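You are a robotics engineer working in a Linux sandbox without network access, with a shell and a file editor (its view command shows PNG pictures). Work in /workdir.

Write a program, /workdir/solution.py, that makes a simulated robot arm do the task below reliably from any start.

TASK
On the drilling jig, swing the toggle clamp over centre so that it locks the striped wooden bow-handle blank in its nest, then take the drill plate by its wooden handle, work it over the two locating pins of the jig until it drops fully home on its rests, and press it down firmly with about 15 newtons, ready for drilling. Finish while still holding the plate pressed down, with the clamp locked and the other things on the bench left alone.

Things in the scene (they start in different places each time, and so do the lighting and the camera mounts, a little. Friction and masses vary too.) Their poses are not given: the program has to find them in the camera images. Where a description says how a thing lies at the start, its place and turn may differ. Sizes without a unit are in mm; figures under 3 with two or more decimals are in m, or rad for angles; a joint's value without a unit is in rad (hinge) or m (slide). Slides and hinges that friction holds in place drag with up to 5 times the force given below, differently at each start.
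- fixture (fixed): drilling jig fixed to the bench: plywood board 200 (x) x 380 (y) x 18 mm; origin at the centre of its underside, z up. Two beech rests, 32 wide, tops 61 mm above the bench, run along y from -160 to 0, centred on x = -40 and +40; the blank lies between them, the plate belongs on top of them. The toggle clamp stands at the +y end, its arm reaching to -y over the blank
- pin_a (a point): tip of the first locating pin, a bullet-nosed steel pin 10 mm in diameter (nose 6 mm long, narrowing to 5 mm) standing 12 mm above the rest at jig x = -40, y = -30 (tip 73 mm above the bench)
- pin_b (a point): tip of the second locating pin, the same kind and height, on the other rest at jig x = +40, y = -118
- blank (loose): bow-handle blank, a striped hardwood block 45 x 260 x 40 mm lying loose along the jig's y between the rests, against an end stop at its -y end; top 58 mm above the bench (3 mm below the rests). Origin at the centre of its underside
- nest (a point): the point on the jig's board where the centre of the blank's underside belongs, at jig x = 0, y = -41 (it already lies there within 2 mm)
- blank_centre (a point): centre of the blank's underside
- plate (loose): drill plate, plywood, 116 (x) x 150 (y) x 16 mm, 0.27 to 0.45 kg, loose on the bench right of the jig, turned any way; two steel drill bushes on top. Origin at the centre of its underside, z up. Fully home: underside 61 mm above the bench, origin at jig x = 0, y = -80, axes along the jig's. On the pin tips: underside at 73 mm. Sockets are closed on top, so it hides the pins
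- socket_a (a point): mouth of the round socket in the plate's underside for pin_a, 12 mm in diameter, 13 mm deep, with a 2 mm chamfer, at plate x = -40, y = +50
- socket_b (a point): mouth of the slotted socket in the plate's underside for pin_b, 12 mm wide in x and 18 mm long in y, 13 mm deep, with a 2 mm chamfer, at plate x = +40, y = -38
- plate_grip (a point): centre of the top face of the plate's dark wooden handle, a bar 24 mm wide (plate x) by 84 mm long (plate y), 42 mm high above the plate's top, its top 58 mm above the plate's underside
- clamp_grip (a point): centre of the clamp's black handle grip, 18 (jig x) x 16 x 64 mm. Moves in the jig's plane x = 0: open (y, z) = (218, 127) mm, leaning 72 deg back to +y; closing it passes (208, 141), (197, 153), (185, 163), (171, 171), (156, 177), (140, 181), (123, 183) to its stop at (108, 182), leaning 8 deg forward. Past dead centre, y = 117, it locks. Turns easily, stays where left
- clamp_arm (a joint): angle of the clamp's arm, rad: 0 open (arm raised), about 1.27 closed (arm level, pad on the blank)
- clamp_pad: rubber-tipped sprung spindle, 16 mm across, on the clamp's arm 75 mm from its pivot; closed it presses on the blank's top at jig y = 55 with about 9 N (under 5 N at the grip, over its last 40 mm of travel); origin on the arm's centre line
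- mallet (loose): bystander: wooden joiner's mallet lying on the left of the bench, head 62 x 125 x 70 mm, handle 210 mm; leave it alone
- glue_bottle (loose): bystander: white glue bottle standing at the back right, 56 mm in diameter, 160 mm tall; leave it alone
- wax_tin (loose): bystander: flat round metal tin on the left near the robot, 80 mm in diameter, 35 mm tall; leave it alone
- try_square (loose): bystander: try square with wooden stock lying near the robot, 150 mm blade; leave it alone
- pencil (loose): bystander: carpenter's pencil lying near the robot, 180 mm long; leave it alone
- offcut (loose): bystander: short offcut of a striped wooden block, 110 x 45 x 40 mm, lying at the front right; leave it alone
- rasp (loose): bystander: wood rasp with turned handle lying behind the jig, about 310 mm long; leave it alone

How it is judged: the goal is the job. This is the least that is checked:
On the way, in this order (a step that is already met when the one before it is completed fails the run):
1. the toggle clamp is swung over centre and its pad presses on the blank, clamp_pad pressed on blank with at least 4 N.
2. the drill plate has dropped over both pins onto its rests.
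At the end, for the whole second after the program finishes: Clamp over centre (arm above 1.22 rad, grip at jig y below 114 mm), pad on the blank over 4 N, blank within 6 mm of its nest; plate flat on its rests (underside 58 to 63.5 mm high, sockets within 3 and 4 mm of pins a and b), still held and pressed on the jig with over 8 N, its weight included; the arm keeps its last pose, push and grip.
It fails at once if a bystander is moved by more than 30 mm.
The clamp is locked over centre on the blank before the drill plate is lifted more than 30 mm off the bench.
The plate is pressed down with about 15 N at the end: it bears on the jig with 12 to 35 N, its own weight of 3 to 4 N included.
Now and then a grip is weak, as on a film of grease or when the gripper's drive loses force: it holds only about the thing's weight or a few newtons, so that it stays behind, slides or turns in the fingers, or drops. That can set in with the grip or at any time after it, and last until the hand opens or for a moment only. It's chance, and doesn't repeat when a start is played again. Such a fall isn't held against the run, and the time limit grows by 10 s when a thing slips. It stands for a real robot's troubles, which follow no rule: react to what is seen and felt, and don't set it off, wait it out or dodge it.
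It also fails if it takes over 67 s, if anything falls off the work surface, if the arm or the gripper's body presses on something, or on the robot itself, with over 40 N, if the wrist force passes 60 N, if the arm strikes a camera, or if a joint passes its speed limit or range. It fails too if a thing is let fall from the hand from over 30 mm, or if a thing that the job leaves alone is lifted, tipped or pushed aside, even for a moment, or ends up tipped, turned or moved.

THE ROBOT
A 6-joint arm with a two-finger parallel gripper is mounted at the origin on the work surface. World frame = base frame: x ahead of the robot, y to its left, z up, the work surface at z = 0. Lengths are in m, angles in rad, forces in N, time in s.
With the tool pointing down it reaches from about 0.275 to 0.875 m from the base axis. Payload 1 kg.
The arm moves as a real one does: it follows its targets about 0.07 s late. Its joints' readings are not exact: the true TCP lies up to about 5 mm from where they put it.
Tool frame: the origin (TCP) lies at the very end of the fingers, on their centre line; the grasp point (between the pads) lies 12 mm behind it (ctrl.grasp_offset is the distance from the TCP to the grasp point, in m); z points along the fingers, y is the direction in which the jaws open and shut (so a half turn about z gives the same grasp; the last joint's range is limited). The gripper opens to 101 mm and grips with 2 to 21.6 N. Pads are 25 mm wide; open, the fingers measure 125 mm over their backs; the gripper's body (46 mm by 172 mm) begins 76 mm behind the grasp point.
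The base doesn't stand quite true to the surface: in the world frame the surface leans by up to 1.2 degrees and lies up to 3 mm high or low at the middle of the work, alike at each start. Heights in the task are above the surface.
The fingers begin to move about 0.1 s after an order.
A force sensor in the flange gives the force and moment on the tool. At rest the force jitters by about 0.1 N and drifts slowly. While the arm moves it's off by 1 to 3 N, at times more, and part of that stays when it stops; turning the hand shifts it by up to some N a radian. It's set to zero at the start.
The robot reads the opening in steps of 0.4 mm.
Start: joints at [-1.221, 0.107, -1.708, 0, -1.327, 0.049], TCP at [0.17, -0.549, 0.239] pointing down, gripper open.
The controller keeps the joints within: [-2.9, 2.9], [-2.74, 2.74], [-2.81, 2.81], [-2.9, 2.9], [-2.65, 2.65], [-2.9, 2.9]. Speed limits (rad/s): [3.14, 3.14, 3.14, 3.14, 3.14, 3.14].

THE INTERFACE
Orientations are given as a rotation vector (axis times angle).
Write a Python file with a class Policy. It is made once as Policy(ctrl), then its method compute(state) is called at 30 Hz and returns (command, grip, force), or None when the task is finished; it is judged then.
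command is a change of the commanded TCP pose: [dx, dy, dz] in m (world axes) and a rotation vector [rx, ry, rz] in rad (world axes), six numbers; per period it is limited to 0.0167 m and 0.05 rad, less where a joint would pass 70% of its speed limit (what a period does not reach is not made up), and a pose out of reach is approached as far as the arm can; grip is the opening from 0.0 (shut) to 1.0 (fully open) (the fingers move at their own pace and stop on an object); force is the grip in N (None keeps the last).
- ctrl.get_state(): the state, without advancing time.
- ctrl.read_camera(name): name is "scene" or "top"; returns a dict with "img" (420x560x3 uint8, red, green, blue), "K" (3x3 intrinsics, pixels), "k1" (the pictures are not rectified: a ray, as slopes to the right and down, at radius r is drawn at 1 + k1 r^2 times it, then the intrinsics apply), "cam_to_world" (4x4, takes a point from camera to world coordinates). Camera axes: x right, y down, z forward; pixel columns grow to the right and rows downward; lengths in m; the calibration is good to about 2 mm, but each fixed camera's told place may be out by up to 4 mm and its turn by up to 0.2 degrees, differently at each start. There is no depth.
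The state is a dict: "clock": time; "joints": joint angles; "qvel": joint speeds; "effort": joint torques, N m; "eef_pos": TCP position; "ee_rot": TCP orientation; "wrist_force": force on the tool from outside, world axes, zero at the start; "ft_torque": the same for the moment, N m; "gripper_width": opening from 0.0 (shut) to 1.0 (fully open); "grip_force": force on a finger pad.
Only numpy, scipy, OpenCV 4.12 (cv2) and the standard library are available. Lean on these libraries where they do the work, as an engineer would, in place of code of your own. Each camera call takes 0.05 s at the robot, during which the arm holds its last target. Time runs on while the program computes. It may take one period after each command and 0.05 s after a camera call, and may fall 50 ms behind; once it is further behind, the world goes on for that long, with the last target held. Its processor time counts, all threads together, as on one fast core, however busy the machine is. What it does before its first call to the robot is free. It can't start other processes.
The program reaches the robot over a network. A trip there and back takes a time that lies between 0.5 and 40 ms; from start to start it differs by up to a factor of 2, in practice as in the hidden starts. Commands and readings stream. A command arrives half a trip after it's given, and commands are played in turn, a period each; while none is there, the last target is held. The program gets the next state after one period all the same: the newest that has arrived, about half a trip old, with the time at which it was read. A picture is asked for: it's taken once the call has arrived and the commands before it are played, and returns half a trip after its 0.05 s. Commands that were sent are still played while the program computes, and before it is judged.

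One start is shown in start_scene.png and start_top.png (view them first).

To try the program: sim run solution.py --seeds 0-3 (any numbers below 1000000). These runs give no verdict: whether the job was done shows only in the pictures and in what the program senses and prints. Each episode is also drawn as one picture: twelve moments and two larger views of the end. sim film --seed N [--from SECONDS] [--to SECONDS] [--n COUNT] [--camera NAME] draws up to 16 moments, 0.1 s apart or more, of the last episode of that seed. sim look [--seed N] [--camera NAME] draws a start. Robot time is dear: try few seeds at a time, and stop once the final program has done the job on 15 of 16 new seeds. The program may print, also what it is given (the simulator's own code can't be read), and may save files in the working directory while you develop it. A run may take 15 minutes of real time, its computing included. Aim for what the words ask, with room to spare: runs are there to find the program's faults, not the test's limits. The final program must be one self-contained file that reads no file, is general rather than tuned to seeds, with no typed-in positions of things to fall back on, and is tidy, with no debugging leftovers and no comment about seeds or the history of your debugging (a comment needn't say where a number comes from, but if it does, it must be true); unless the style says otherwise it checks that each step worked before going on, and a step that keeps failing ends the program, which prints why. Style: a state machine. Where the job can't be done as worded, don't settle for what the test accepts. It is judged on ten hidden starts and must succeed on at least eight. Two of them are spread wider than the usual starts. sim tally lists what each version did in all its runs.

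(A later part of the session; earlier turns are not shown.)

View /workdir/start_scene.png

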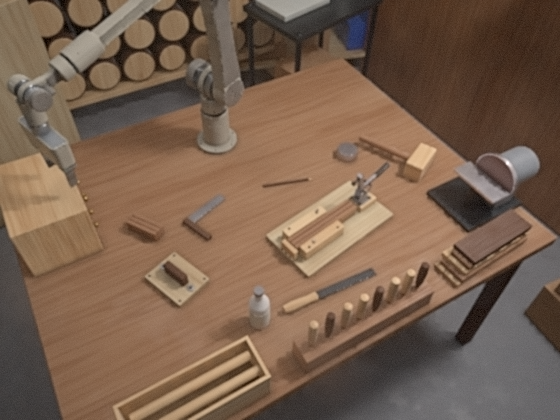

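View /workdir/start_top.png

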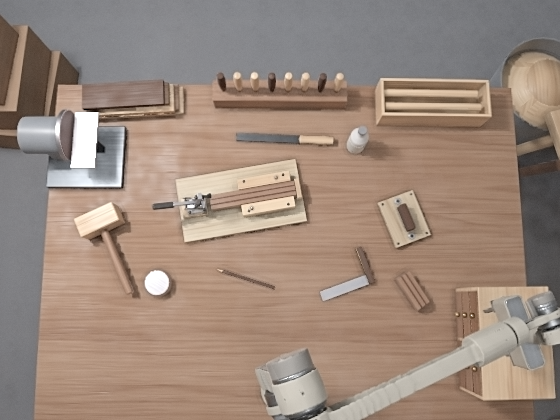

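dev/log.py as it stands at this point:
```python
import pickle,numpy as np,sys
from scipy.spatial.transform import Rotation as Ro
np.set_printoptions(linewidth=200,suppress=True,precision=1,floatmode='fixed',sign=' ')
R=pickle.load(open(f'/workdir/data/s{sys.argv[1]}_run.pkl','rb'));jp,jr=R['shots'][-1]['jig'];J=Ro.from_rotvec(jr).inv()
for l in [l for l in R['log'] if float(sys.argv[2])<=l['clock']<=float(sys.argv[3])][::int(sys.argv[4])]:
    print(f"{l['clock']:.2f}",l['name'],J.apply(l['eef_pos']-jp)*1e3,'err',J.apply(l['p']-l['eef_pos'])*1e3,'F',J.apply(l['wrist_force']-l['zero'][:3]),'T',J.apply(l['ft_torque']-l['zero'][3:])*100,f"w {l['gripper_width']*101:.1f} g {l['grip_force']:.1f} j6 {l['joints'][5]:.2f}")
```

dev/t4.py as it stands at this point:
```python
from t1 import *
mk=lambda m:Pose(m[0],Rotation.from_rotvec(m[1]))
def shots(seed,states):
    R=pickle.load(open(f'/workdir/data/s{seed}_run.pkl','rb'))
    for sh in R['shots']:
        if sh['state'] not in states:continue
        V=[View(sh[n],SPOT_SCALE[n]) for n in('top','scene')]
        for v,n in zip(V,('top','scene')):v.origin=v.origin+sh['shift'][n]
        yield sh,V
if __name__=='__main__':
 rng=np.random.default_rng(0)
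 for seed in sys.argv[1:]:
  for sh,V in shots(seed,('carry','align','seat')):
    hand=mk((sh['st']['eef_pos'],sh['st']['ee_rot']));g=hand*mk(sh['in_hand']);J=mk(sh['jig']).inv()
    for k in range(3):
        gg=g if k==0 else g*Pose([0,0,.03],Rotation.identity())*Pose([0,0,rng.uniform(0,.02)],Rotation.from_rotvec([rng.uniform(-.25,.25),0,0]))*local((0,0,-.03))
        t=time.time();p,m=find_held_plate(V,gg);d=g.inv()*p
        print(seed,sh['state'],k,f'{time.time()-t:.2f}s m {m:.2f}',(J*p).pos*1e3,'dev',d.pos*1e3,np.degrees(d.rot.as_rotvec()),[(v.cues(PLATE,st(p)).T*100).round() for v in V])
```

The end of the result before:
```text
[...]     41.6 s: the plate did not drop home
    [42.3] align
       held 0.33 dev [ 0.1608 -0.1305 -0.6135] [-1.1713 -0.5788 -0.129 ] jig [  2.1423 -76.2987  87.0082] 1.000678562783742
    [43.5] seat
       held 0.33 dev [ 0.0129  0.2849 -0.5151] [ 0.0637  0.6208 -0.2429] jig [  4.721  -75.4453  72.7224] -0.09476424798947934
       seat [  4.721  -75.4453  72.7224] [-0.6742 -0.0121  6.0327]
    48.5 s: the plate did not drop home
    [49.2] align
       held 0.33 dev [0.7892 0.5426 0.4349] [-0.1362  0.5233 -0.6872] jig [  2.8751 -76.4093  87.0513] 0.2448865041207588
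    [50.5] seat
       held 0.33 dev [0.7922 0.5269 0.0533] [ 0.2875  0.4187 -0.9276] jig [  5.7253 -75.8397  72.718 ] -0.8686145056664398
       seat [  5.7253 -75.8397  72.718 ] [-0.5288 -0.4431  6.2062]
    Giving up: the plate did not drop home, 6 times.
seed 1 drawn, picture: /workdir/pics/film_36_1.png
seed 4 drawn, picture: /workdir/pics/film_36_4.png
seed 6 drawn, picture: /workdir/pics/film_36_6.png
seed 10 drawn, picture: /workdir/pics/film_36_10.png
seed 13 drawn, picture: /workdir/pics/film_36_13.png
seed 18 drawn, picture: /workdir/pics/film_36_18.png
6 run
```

```bash
cd /workdir; python3 dev/log.py 18 21.5 27.7 2 | cut -c1-125; cat > dev/t6.py <<'E'
from t4 import *
import itertools
def spotfit(top,g,scale):
    G=np.stack(np.meshgrid(*[np.arange(-.005,.0051,.00025)]*2,[0]),-1).reshape(-1,3)
    s=soft(top.sample(top.spots,g(PLATE.screws)[None]+G[:,None]),scale).mean(-1);return g.shifted(G[s.argmax()]),s.max()
for seed in sys.argv[1:]:
  ih=None
  for sh,V in shots(seed,('lift','align','seat')):
    hand=mk((sh['st']['eef_pos'],sh['st']['ee_rot']));I=mk(sh['in_hand']);J=mk(sh['jig']).inv()
    if ih is None:ih=I;continue
    r=ih.rot if (ih.rot.inv()*I.rot).magnitude()<1 else ih.rot*Rotation.from_rotvec([0,0,np.pi])
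    g=hand*Pose(I.pos,r);a,_=V[0].fit(PLATE,g,.028,0);b,m=spotfit(V[0],a,.15);c,_=V[1].fit(PLATE,a,.006,0)
    sp=V[0].sample(V[0].spots,b(PLATE.screws))
    print(seed,sh['state'],'z %.0f'%((J*g).pos[2]*1e3),'yaw %.1f'%np.degrees(wrap((J*g).yaw,np.pi)),'full',(J*a).pos[:2]*1e3,'spots',(J*b).pos[:2]*1e3,'scene',(J*c).pos[:2]*1e3,'rel hand',((J*a).pos-(J*hand).pos)[:2]*1e3,((J*b).pos-(J*hand).pos)[:2]*1e3,(sp*100).round())
E
cd dev; python3 t6.py 1 4 6 10 13 18
```

```text
21.51 carry [  12.2 -103.3  104.9] err [-4.9 15.7 -2.8] F [ 2.1  1.0 -3.4] T [  7.1   1.3  10.1] w 23.9 g 21.6 j6 -1.34
21.57 carry [  9.9 -93.2 104.9] err [-3.8 11.0 -2.8] F [ 2.9  0.5 -2.6] T [  7.9   0.1  11.1] w 23.9 g 21.6 j6 -1.36
21.64 carry [  8.1 -85.5 104.9] err [-2.6  6.0 -2.8] F [ 2.1  1.0 -2.8] T [  9.0   1.7  11.5] w 23.9 g 21.6 j6 -1.38
21.71 align [  7.0 -80.7 104.7] err [-1.7  1.5 -2.5] F [ 2.6  1.3 -2.7] T [  8.4   1.1  11.2] w 23.9 g 21.6 j6 -1.39
21.77 align [  6.3 -78.6 104.2] err [-1.0 -0.6 -2.0] F [ 3.3  1.2 -3.8] T [  8.0   1.3  11.7] w 23.9 g 21.6 j6 -1.40
21.84 align [  6.0 -79.0 103.9] err [-0.7 -0.2 -1.7] F [ 2.8  1.0 -3.2] T [  1.6   1.3  11.4] w 23.9 g 21.6 j6 -1.40
21.91 align [  6.3 -79.6 103.9] err [-1.0  0.4 -1.8] F [ 2.9  0.6 -3.2] T [-2.3 -1.9 10.9] w 23.9 g 21.6 j6 -1.40
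21.98 align [  6.4 -79.2 103.8] err [-1.0  0.0 -1.6] F [ 3.1  1.1 -3.2] T [ 3.9 -2.4 10.2] w 23.9 g 21.6 j6 -1.40
22.38 align [  6.0 -79.5 102.8] err [-1.3 -0.0 -1.4] F [ 2.7  0.9 -3.5] T [ 2.0 -0.7 10.7] w 23.9 g 21.6 j6 -1.40
22.45 align [  6.1 -79.6 102.8] err [-2.9 -0.7 -3.5] F [ 2.7  0.6 -2.6] T [ 1.0 -0.4 10.6] w 23.9 g 21.6 j6 -1.40
22.52 align [  6.2 -79.7 102.2] err [-4.7 -1.5 -5.3] F [ 2.9  1.3 -2.3] T [ 3.6 -5.0 10.5] w 23.9 g 21.6 j6 -1.40
22.58 align [  4.7 -80.5 100.0] err [-4.3 -1.3 -4.6] F [ 4.2  1.2 -2.3] T [ 2.5 -6.5 10.3] w 23.9 g 21.6 j6 -1.40
22.65 seat [  1.5 -81.8  96.8] err [-1.3 -0.1 -1.6] F [ 2.5  1.3 -3.3] T [-0.1  1.5  9.9] w 23.9 g 21.6 j6 -1.40
22.72 seat [ -0.7 -82.6  94.2] err [ 0.9  0.6  1.0] F [ 2.6  0.9 -3.8] T [-0.6  4.2 10.2] w 23.9 g 21.6 j6 -1.41
22.78 seat [ -0.7 -82.6  94.0] err [ 0.9  0.7  1.2] F [ 2.6  0.4 -4.1] T [  0.8   3.6  10.6] w 23.9 g 21.6 j6 -1.41
22.85 seat [  0.7 -82.3  95.3] err [-0.5  0.4 -0.1] F [ 2.8  0.7 -2.7] T [ 2.2 -5.5  9.7] w 23.9 g 21.6 j6 -1.41
22.92 seat [  0.9 -82.4  95.8] err [-0.7  0.4 -0.6] F [ 2.9  1.3 -2.7] T [ 1.4 -1.0  9.8] w 23.9 g 21.6 j6 -1.41
22.98 seat [  0.4 -82.4  95.3] err [-0.2  0.4 -0.1] F [ 2.7  0.7 -3.5] T [  0.6   0.6  10.2] w 23.9 g 21.6 j6 -1.41
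23.05 seat [  0.2 -82.3  95.1] err [-0.0  0.4 -1.1] F [ 0.2 -0.1 -0.4] T [ 0.3  3.1  0.8] w 23.9 g 21.6 j6 -1.41
23.12 seat [  0.8 -82.3  95.6] err [-0.6  0.4 -2.9] F [ 0.1  0.2 -0.3] T [ 0.2  1.1  0.3] w 23.9 g 21.6 j6 -1.41
23.18 seat [  1.4 -82.2  95.5] err [-1.2  0.2 -4.0] F [-0.3 -0.1  0.0] T [ 0.9 -0.5  0.5] w 23.9 g 21.6 j6 -1.41
23.25 seat [  1.6 -82.1  94.4] err [-1.4  0.2 -4.0] F [-0.3 -0.2 -0.6] T [ 0.2  0.6 -0.1] w 23.9 g 21.6 j6 -1.41
23.32 seat [  1.5 -82.2  93.0] err [-1.3  0.3 -3.9] F [ 0.3  0.2 -0.1] T [-0.1  2.3 -0.5] w 23.9 g 21.6 j6 -1.41
23.38 seat [  1.8 -82.1  91.9] err [-1.6  0.2 -3.9] F [-0.3  0.1 -0.2] T [ 0.4  0.1  0.6] w 23.9 g 21.6 j6 -1.41
23.45 seat [  1.8 -82.2  90.6] err [-1.6  0.2 -3.8] F [-0.1 -0.4  0.2] T [-0.9  1.3 -0.3] w 23.9 g 21.6 j6 -1.41
23.52 seat [  2.0 -82.2  90.2] err [-1.8  0.3 -4.3] F [-1.3 -0.6  1.3] T [-7.8  8.1 -2.4] w 23.9 g 21.6 j6 -1.41
23.58 seat [  3.0 -82.2  90.0] err [-2.8  0.3 -4.5] F [-0.4 -0.3  3.8] T [-15.7   1.5   0.7] w 23.9 g 21.6 j6 -1.41
23.65 seat [  3.4 -82.2  90.0] err [-3.2  0.3 -4.8] F [-1.0 -0.1  5.0] T [-9.7  4.1 -0.8] w 23.9 g 21.6 j6 -1.41
23.72 seat [  3.4 -82.2  89.9] err [-3.2  0.3 -5.0] F [-1.0 -0.2  6.3] T [-9.5 11.8 -1.3] w 23.9 g 21.6 j6 -1.41
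23.78 seat [  3.4 -82.2  89.9] err [-3.2  0.3 -5.1] F [-1.2  0.1  7.7] T [-12.1  20.3  -1.1] w 23.9 g 21.6 j6 -1.41
23.85 seat [  3.4 -82.2  89.9] err [-3.2  0.3 -4.5] F [-1.9  0.1  9.1] T [-12.4  25.6  -1.0] w 23.9 g 21.6 j6 -1.41
24.31 seat [  3.4 -82.2  89.9] err [-3.2  0.3 -0.2] F [-2.0 -0.2  9.6] T [-13.8  27.1  -1.4] w 23.9 g 21.6 j6 -1.41
24.38 seat [  3.4 -82.2  89.9] err [-3.2  0.3  6.3] F [-0.8 -0.3  7.7] T [-11.7   8.6  -1.5] w 23.9 g 21.6 j6 -1.41
24.44 seat [  2.2 -82.2  90.1] err [-2.0  0.3 11.9] F [ 2.1  0.9  1.4] T [ -5.8 -34.9   0.1] w 23.9 g 21.6 j6 -1.41
24.51 seat [ -4.5 -82.6  91.5] err [  4.7   0.6  12.7] F [-1.9 -1.2 -1.2] T [  0.6  18.2   0.1] w 23.9 g 21.6 j6 -1.41
24.57 align [ -5.3 -82.7  95.9] err [ 5.5  0.7  8.3] F [-2.2  0.2 -1.3] T [ 0.6 16.5 -0.0] w 23.9 g 21.6 j6 -1.41
24.64 align [ -0.1 -82.2 102.2] err [ 0.3  0.3  2.0] F [ 0.2 -0.1  1.0] T [-0.0 -8.5  0.6] w 23.9 g 21.6 j6 -1.41
24.71 align [  2.1 -81.7 105.3] err [-1.8 -0.3 -1.1] F [ 0.8 -0.0  0.8] T [  3.5 -10.2   1.0] w 23.9 g 21.6 j6 -1.41
24.77 align [  0.4 -81.9 104.1] err [-0.2 -0.0  0.1] F [ 0.1 -0.1  0.8] T [-0.3  1.1  1.9] w 23.9 g 21.6 j6 -1.41
24.84 align [ -1.1 -82.3 102.8] err [ 1.3  0.3  1.4] F [-0.4 -0.0 -1.0] T [-2.5  9.5  0.1] w 23.9 g 21.6 j6 -1.41
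24.91 align [ -0.0 -82.0 103.9] err [ 0.2  0.1  0.3] F [ 0.2  0.7 -0.3] T [ 0.2  3.0  0.7] w 23.9 g 21.6 j6 -1.41
24.98 align [  1.0 -82.0 104.9] err [-0.8  0.1 -0.7] F [ 0.9 -0.0  0.3] T [ 0.8 -6.8  1.5] w 23.9 g 21.6 j6 -1.41
25.04 align [ -0.1 -82.3 104.0] err [ 0.3  0.3  0.2] F [ 0.3 -0.1  0.1] T [-1.0  2.9  0.4] w 23.9 g 21.6 j6 -1.41
25.11 align [ -0.5 -82.2 103.4] err [ 0.7  0.2  0.8] F [-0.2 -0.1 -1.0] T [ 1.5  4.1  0.2] w 23.9 g 21.6 j6 -1.41
25.18 align [  0.3 -82.2 104.4] err [-0.1  0.2 -0.2] F [ 0.4  0.1  0.1] T [-0.9  0.9 -1.4] w 23.9 g 21.6 j6 -1.41
25.24 align [  0.8 -82.1 104.7] err [-0.6  0.1 -0.5] F [ 0.2  0.1  0.4] T [ 0.5 -4.3 -1.2] w 23.9 g 21.6 j6 -1.41
25.31 align [ -0.2 -82.2 103.9] err [ 0.4  0.2  0.3] F [-0.6  0.5 -0.5] T [ 0.3  4.4 -0.4] w 23.9 g 21.6 j6 -1.41
25.38 align [ -0.3 -82.3 103.7] err [ 0.5  0.3  0.5] F [-0.8  0.3 -0.7] T [-1.2  3.0 -0.7] w 23.9 g 21.6 j6 -1.41
25.44 align [  0.5 -82.1 104.5] err [-0.3  0.2 -0.6] F [ 0.2  0.2 -0.0] T [ 0.6 -2.3 -0.4] w 23.9 g 21.6 j6 -1.41
25.91 align [  0.0 -82.2 104.0] err [ 0.2  0.3 -2.1] F [-0.1 -0.5 -0.1] T [-0.5  3.0 -0.1] w 23.9 g 21.6 j6 -1.41
25.98 align [  0.7 -82.1 104.5] err [-0.6  0.3 -5.6] F [ 0.0 -0.0  0.1] T [-0.1  1.5  0.4] w 23.9 g 21.6 j6 -1.41
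26.04 align [  1.6 -81.9 103.6] err [-1.5  0.2 -7.3] F [-0.3 -0.1  1.0] T [ 0.8  1.0 -0.1] w 23.9 g 21.6 j6 -1.41
26.11 align [  1.9 -81.9 100.5] err [-1.8  0.2 -5.4] F [-0.3 -0.4  0.4] T [ 0.2 -3.9 -0.4] w 23.9 g 21.6 j6 -1.41
26.18 seat [  0.4 -82.1  96.7] err [-0.3  0.4 -1.5] F [-0.6 -0.3 -0.2] T [-0.4  2.6 -0.2] w 23.9 g 21.6 j6 -1.40
26.24 seat [ -0.9 -82.3  94.3] err [ 0.9  0.6  0.9] F [-0.7 -0.0 -0.3] T [-1.4  5.9 -0.8] w 23.9 g 21.6 j6 -1.40
26.31 seat [ -0.5 -82.3  94.6] err [ 0.5  0.5  0.6] F [-0.4 -0.0 -0.1] T [-0.8  5.3  0.2] w 23.9 g 21.6 j6 -1.40
26.38 seat [  1.0 -82.0  95.8] err [-0.9  0.3 -0.6] F [ 0.7 -0.2  0.6] T [ 1.4 -6.0  1.3] w 23.9 g 21.6 j6 -1.40
26.44 seat [  0.6 -82.0  95.4] err [-0.6  0.3 -0.2] F [ 0.3 -0.3 -0.2] T [ 0.6 -1.1  0.5] w 23.9 g 21.6 j6 -1.40
26.51 seat [ -0.3 -82.1  94.5] err [ 0.4  0.4  0.6] F [-0.7 -0.0 -0.5] T [-1.0  6.4 -0.0] w 23.9 g 21.6 j6 -1.40
26.57 seat [  0.2 -82.0  95.0] err [-0.2  0.3  0.2] F [-0.4 -0.2 -0.6] T [ 0.5  1.2 -0.1] w 23.9 g 21.6 j6 -1.40
26.64 seat [  0.9 -81.9  95.8] err [-0.9  0.2 -0.6] F [-0.5 -0.1  0.1] T [ 1.7 -3.0 -0.7] w 23.9 g 21.6 j6 -1.40
26.71 seat [  0.4 -82.0  95.4] err [-0.3  0.2 -0.2] F [-0.6 -0.3 -0.4] T [ 0.4  2.0  0.1] w 23.9 g 21.6 j6 -1.40
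26.77 seat [ -0.0 -82.0  94.9] err [ 0.1  0.3 -0.9] F [ 0.2  0.3 -0.1] T [-1.5  4.6 -0.2] w 23.9 g 21.6 j6 -1.40
26.84 seat [  0.4 -82.0  95.3] err [-0.4  0.3 -2.6] F [ 0.5  0.5  0.2] T [-0.9  3.0 -0.1] w 23.9 g 21.6 j6 -1.40
26.91 seat [  1.4 -81.8  95.6] err [-1.3  0.1 -4.0] F [ 0.5  0.5  0.5] T [-0.8 -0.2 -0.1] w 23.9 g 21.6 j6 -1.40
26.98 seat [  1.6 -81.7  94.6] err [-1.6  0.0 -4.2] F [ 0.3  0.9  0.0] T [-0.1 -0.9 -0.2] w 23.9 g 21.6 j6 -1.40
27.04 seat [  1.1 -81.8  92.9] err [-1.1  0.1 -3.7] F [-0.2  0.1  0.0] T [-1.7  2.4  0.0] w 23.9 g 21.6 j6 -1.40
27.11 seat [  0.9 -81.9  91.3] err [-0.8  0.2 -3.3] F [ 0.2 -0.0  0.1] T [-0.9  1.4 -0.3] w 23.9 g 21.6 j6 -1.40
27.18 seat [  0.9 -81.9  90.1] err [-0.9  0.2 -3.3] F [-0.1  0.6  2.6] T [-6.9 -3.0  0.5] w 23.9 g 21.6 j6 -1.40
27.24 seat [  2.0 -81.8  90.1] err [-1.9  0.1 -4.1] F [ 0.2  0.2  1.6] T [-6.3 -3.8 -3.4] w 23.9 g 21.6 j6 -1.40
27.31 seat [  2.8 -81.9  90.0] err [-2.8  0.1 -4.5] F [ 0.2 -0.3  3.9] T [-11.1  -1.2   1.1] w 23.9 g 21.6 j6 -1.40
27.38 seat [  3.0 -81.9  89.9] err [-2.9  0.1 -4.8] F [-0.3  0.1  5.7] T [-13.4  11.0   0.3] w 23.9 g 21.6 j6 -1.40
27.44 seat [  3.0 -81.9  89.9] err [-2.9  0.1 -4.9] F [-0.7  0.1  6.6] T [-12.2  17.7   0.3] w 23.9 g 21.6 j6 -1.40
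27.51 seat [  3.3 -81.8  89.9] err [-3.2  0.1 -5.0] F [-0.6 -0.2  7.9] T [-11.9  20.9   0.3] w 23.9 g 21.6 j6 -1.40
27.57 seat [  3.3 -81.8  89.9] err [-3.3  0.1 -5.0] F [-0.7 -0.1  9.4] T [-13.3  25.2   0.8] w 23.9 g 21.6 j6 -1.40
1 align z 85 yaw -1.0 full [  8.7 -74.7] spots [  9.  -74.7] scene [  8.9 -74.2] rel hand [-2.   4.7] [-1.8  4.6] [25.  0. 29.  0. 29. 15.]
1 seat z 61 yaw 0.3 full [  1.2 -80.5] spots [  2.2 -80.9] scene [  0.7 -80.4] rel hand [-1.6  4.2] [-0.6  3.8] [26.  0. 23.  0. 26. 12.]
4 align z 86 yaw 0.5 full [ -0.  -80.7] spots [  1.  -80.8] scene [  1.2 -80.8] rel hand [-6.6 -0.3] [-5.6 -0.4] [24.  0. 23. 27. 26. -0.]
4 seat z 73 yaw -0.3 full [  2.4 -80.9] spots [  3.3 -80.3] scene [  3.6 -81.1] rel hand [-6.6 -0.1] [-5.7  0.5] [25.  0. 18. 24. 20. -0.]
4 align z 86 yaw -0.3 full [-11.9 -74. ] spots [-11.1 -73.9] scene [-11.9 -74.3] rel hand [-5.9  6.2] [-5.2  6.3] [25.  0. 22. 24. 25.  4.]
4 seat z 61 yaw 0.3 full [  0.7 -80.2] spots [  1.7 -80.5] scene [  1.3 -81. ] rel hand [-6.3  6.3] [-5.3  6. ] [24.  0. 17. 23. 27.  0.]
6 align z 85 yaw -0.5 full [ -0.4 -79.4] spots [ -0.4 -80.1] scene [ -0.5 -79.8] rel hand [-1.1 -0.1] [-1.  -0.9] [25.  0. 28.  1. 18. -0.]
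6 seat z 73 yaw 0.7 full [  2.7 -80.9] spots [  3.3 -81.9] scene [  2.2 -81.5] rel hand [-1.2 -0.7] [-0.6 -1.7] [25. -0. 26.  0. 19. -0.]
6 align z 86 yaw 0.7 full [  0.1 -81.7] spots [  0.6 -81.7] scene [ -1.5 -81.5] rel hand [-0.5 -1.3] [ 0.  -1.3] [26.  0. 26.  1. 18. -0.]
6 seat z 73 yaw 0.8 full [  0.9 -80.5] spots [  0.4 -80.6] scene [  0.2 -80.1] rel hand [-2.  -1.6] [-2.5 -1.7] [25.  1. 26.  2. 20.  0.]
6 align z 85 yaw -0.4 full [ -2.3 -76.9] spots [ -2.7 -78.2] scene [ -3.8 -77.4] rel hand [-0.4  4.4] [-0.8  3.1] [32.  0. 28.  0. 19.  0.]
6 seat z 61 yaw -0.5 full [  2.6 -79.2] spots [  2.9 -80. ] scene [  2.3 -79.8] rel hand [-0.6  4.4] [-0.4  3.7] [28. -0. 20.  0. 22. -0.]
10 align z 85 yaw 0.3 full [  0.1 -80.9] spots [  0.4 -81.1] scene [  2.2 -79.1] rel hand [-0.8 -0.9] [-0.6 -1.1] [24. -0. 21.  0. 20.  0.]
10 seat z 73 yaw -0.6 full [  2.4 -80.4] spots [  3.  -80.6] scene [  4.3 -78.3] rel hand [-1.1 -0.9] [-0.6 -1.1] [25. -0. 22.  0. 20.  0.]
10 align z 87 yaw -0.6 full [  0.9 -80.2] spots [  0.9 -80.5] scene [  2.4 -78. ] rel hand [ 0.3 -0.4] [ 0.3 -0.7] [23.  0. 26.  0. 22.  0.]
10 seat z 72 yaw 0.7 full [  1.2 -81.1] spots [  1.6 -80.8] scene [  2.5 -78.9] rel hand [-1.3 -1. ] [-0.9 -0.7] [24.  0. 23.  0. 22.  0.]
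10 align z 85 yaw -0.7 full [ -2.8 -72.7] spots [ -2.3 -72.4] scene [ -1.1 -70.9] rel hand [-1.9  8.2] [-1.4  8.5] [20.  0. 25. -0. 25. 11.]
10 seat z 60 yaw -0.5 full [  0.2 -80.4] spots [  1.3 -80.7] scene [  0.5 -78.7] rel hand [-1.1  8.3] [-0.1  7.9] [22.  0. 25.  0. 23. 20.]
13 align z 85 yaw -0.6 full [  5.  -78.2] spots [  5.4 -78.1] scene [  4.9 -78.5] rel hand [1.3 2.6] [1.8 2.6] [21. -0. 18.  0. 23.  5.]
13 seat z 61 yaw 0.8 full [ -2.5 -80.9] spots [ -2.  -80.8] scene [  1.6 -80.5] rel hand [-2.6  1.9] [-2.1  1.9] [16.  0. 14.  5. 25.  0.]
18 align z 86 yaw 0.0 full [  6.2 -77.7] spots [  7.5 -78. ] scene [  6.6 -78.9] rel hand [-0.   1.5] [1.3 1.2] [23.  0. 20.  1. 23.  0.]
18 seat z 73 yaw 0.4 full [  2.6 -81.7] spots [  3.9 -81.5] scene [  3.7 -80.9] rel hand [-0.8  0.5] [0.4 0.7] [27. -0. 21.  0. 23.  0.]
18 align z 87 yaw 0.4 full [  1.1 -80.7] spots [  2.2 -81.2] scene [  0.5 -81. ] rel hand [0.7 1.5] [1.7 0.9] [22.  0. 22.  1. 25.  0.]
18 seat z 73 yaw 0.3 full [  3.7 -80.6] spots [  4.5 -80.7] scene [  4.  -80.3] rel hand [0.4 1.2] [1.1 1.1] [25.  0. 22.  0. 23.  0.]
18 align z 87 yaw 0.3 full [  0.9 -80.5] spots [  2.  -80.8] scene [ -0.1 -80.9] rel hand [0.6 1.5] [1.7 1.1] [22.  0. 23.  1. 24.  0.]
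18 seat z 73 yaw 0.8 full [  4.2 -75.7] spots [  4.9 -75.1] scene [  4.3 -75.9] rel hand [-0.   1.5] [0.7 2.1] [21.  0. 27.  0. 21.  0.]
18 align z 87 yaw 0.7 full [  2.9 -76.9] spots [  3.7 -77.2] scene [  3.  -76.1] rel hand [0.  0.9] [0.8 0.5] [25.  0. 24.  0. 27.  0.]
18 seat z 73 yaw 0.1 full [  3.8 -75.8] spots [  4.6 -75.9] scene [  5.2 -75.7] rel hand [-0.9  0.9] [-0.1  0.8] [23.  0. 24.  0. 21.  0.]
18 align z 87 yaw 0.1 full [  2.1 -76.4] spots [  3.1 -76. ] scene [  2.6 -75.9] rel hand [-1.2  0.7] [-0.2  1.1] [23.  0. 17.  0. 23.  0.]
18 seat z 73 yaw -1.0 full [  4.7 -75.5] spots [  5.5 -75.7] scene [  5.7 -75.2] rel hand [-1.  1.] [-0.3  0.8] [21.  0. 21.  0. 23. -0.]
18 align z 87 yaw -1.0 full [  2.8 -76.3] spots [  4.1 -76.4] scene [  4.2 -75.5] rel hand [-1.6  0.7] [-0.3  0.6] [26.  0. 18.  0. 23.  0.]
18 seat z 73 yaw -1.3 full [  5.7 -75.6] spots [  6.8 -76. ] scene [  6.  -75.3] rel hand [-0.6  0.9] [0.4 0.5] [20.  0. 24.  0. 20.  0.]
```

```bash
cd /workdir/dev; cat > t7.py <<'E'
from t4 import *
T=[];T2=[]
for seed in sys.argv[1:]:
  for sh,V in list(shots(seed,('lift',)))[:1]:
    J=mk(sh['jig']);y,z=np.meshgrid(np.arange(.03,.17,.0005),np.arange(.24,.04,-.0005));P=J(np.dstack([0*y,y,z]))
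    for k,(n,L) in enumerate((('scene',T),('top',T2))):
      rgb=np.mean([x['img'] for x in sh[n]],0).astype(np.float32)
      if k: x,y=np.meshgrid(np.arange(-.07,.07,.0005),np.arange(.19,-.01,-.0005));P=J(np.dstack([x,y,0*y+.214]))
      im=np.dstack([V[1-k].sample(np.ascontiguousarray(rgb[...,c]),P) for c in (2,1,0)]).clip(0,255).astype(np.uint8).copy()
      if k==0:
        for yc,a,col in((.108,-8,(0,255,0)),(.117,-2,(0,0,255))):
          a=np.radians(a);q=[(int((yc+s*np.sin(a)-.03)*2000),int((.24-.182-s*np.cos(a))*2000)) for s in(-.032,.032)];cv2.line(im,*q,col,1)
      else:
        for yc,col in((.108-.0045,(0,255,0)),(.117-.001,(0,0,255))):cv2.rectangle(im,(140-18,int((.19-yc-.008)*2000)),(140+18,int((.19-yc+.008)*2000)),col,1)
      L.append(im)
cv2.imwrite('../pics/y.png',np.vstack([np.hstack(T),np.hstack(T2)]))
E
python3 t7.py 1 4 6 10 13 18; python3 log.py 10 8.6 10.7 2 | cut -c1-130
```

View /workdir/pics/y.png

```text
8.62 swing_clamp [   1.2  128.5  174.4] err [-0.9 -8.6 -1.2] F [-2.5  4.4  3.7] T [ 111.5   37.4    5.6] w 18.0 g 21.6 j6 -1.04
8.69 swing_clamp [   1.1  123.5  174.9] err [-1.1 -5.7 -1.5] F [-2.4  4.5  3.3] T [ 106.5   34.1    6.5] w 18.0 g 21.6 j6 -1.05
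8.76 swing_clamp [   1.1  119.2  175.2] err [-1.2 -3.4 -1.6] F [-2.5  3.1  3.4] T [ 91.7  33.5   7.2] w 18.0 g 21.6 j6 -1.05
8.82 swing_clamp [   1.1  117.6  175.2] err [-1.3 -3.7 -1.7] F [-2.0  3.7  3.0] T [ 101.5   32.4    5.7] w 18.0 g 21.6 j6 -1.06
8.89 swing_clamp [   1.1  115.9  175.2] err [-1.4 -4.1 -1.7] F [-2.4  4.0  3.8] T [ 101.2   30.2    5.1] w 18.0 g 21.6 j6 -1.06
8.96 swing_clamp [   1.1  113.5  175.2] err [-1.6 -3.7 -1.7] F [-2.0  3.5  4.5] T [ 93.3  28.4   5.2] w 18.0 g 21.6 j6 -1.06
9.03 swing_clamp [   1.1  111.5  175.2] err [-1.7 -3.7 -1.5] F [-1.1  3.4  4.9] T [ 91.4  27.1   5.8] w 18.0 g 21.6 j6 -1.07
9.09 swing_clamp [   1.1  109.4  175.1] err [-1.7 -3.6 -1.3] F [-0.9  2.9  4.9] T [ 89.4  23.8   4.6] w 18.0 g 21.6 j6 -1.07
9.16 swing_clamp [   1.0  107.0  175.0] err [-1.8 -3.3 -1.1] F [-0.7  3.1  4.8] T [ 84.8  16.2   4.7] w 18.0 g 21.6 j6 -1.07
9.22 swing_clamp [   1.0  104.8  174.8] err [-1.8 -3.1 -0.9] F [-0.3  2.7  4.0] T [ 81.1  10.4   5.0] w 18.0 g 21.6 j6 -1.07
9.29 swing_clamp [   1.0  103.2  174.6] err [-1.8 -3.5 -0.7] F [-0.2  3.5  3.8] T [ 98.8   7.7   6.0] w 18.0 g 21.6 j6 -1.08
9.36 swing_clamp [   1.0  102.8  174.6] err [-1.8 -5.2 -0.7] F [ 0.4  4.9  3.2] T [ 123.2    1.4    4.9] w 18.0 g 21.6 j6 -1.08
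9.43 swing_clamp [   1.0  102.3  174.5] err [-1.8 -6.6 -0.7] F [ 0.8  6.6  3.0] T [153.6  -2.3   4.8] w 18.0 g 21.6 j6 -1.08
9.49 swing_clamp [   1.0  101.8  174.4] err [-1.8 -8.1 -0.8] F [ 1.1  7.6  2.6] T [180.6  -1.3   5.2] w 18.0 g 21.6 j6 -1.09
9.56 swing_clamp [   1.0  101.4  174.4] err [-1.7 -9.7 -1.0] F [ 0.9  9.8  1.8] T [ 208.3    1.5    4.3] w 18.0 g 21.6 j6 -1.09
9.62 swing_clamp [   1.0  100.8  174.3] err [ -1.8 -11.1  -1.1] F [  0.3  11.1   2.4] T [ 226.5    0.4    4.2] w 18.0 g 21.6 j6 -1
9.69 swing_clamp [   1.0  100.4  174.2] err [ -1.7 -12.7  -1.3] F [  0.9  12.1   2.2] T [ 252.8    3.4    3.4] w 18.0 g 21.6 j6 -1
9.76 swing_clamp [   1.0  100.0  174.1] err [ -1.7 -14.3  -1.4] F [  1.0  13.5   2.0] T [ 277.9    5.5    3.1] w 18.0 g 21.6 j6 -1
9.82 swing_clamp [   1.0   99.5  174.0] err [ -1.7 -14.3  -1.4] F [  0.9  15.0   1.8] T [ 302.5    7.3    1.6] w 18.0 g 21.6 j6 -1
9.89 swing_clamp [   1.0   99.1  174.0] err [ -1.3 -10.7  -1.0] F [  1.1  16.4   1.6] T [ 327.1    8.3    1.1] w 18.0 g 21.6 j6 -1
9.96 swing_clamp [   1.0   99.0  174.0] err [-0.7 -5.6 -0.5] F [  1.0  15.8   2.3] T [ 319.7    7.7    0.7] w 18.0 g 21.6 j6 -1.10
10.03 swing_clamp [   1.0   99.6  174.1] err [-0.2 -1.8 -0.2] F [  0.8  12.9   1.6] T [ 269.7    1.5    1.2] w 18.0 g 21.6 j6 -1.1
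10.09 swing_clamp [   1.0  100.5  174.2] err [-0.1 -1.0 -0.2] F [-0.5  8.9  2.9] T [195.0  -1.7   0.3] w 18.0 g 21.6 j6 -1.09
10.16 check_clamp [   1.1  101.1  174.3] err [-0.1 -1.6 -0.3] F [-0.8  6.0  4.1] T [141.4  -0.5   0.1] w 18.0 g 21.6 j6 -1.09
10.22 check_clamp [   1.1  101.3  174.4] err [-0.1 -1.9 -0.3] F [-1.1  5.2  4.1] T [124.6  -1.9   0.3] w 18.0 g 21.6 j6 -1.08
10.29 check_clamp [   0.4   97.3  173.8] err [ 0.6  2.1  0.2] F [ 0.2 -1.3  2.7] T [-17.0  -4.3   5.3] w 19.4 g 0.0 j6 -1.08
10.36 check_clamp [ -0.7  92.6 169.7] err [ 1.7  6.8  4.4] F [ 0.7 -2.1 -1.2] T [-20.5  -4.0   1.1] w 26.9 g 0.0 j6 -1.08
10.43 check_clamp [ -1.4  94.9 168.8] err [ 2.4  4.6  5.3] F [ 0.1  0.2 -1.0] T [ 3.8  4.2  0.5] w 35.9 g 0.0 j6 -1.08
10.49 check_clamp [   0.0   95.4  170.9] err [ 0.9  4.0  3.2] F [ 0.6 -0.1  0.3] T [ 1.1  0.8  0.7] w 45.2 g 0.0 j6 -1.08
10.56 check_clamp [   1.4   95.4  171.4] err [-0.5  4.1  3.2] F [ 0.7 -0.7  0.1] T [-0.7 -4.9 -0.4] w 52.4 g 0.0 j6 -1.08
10.62 check_clamp [   0.4   96.2  171.0] err [ 0.6  3.2  8.3] F [-0.1  0.2 -0.2] T [ 1.9  3.9  0.9] w 54.2 g 0.0 j6 -1.08
10.69 check_clamp [   0.9   96.0  171.8] err [  0.0   3.5  16.1] F [-0.0 -0.2 -1.0] T [ 0.1 -2.7  0.4] w 55.0 g 0.0 j6 -1.08
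```

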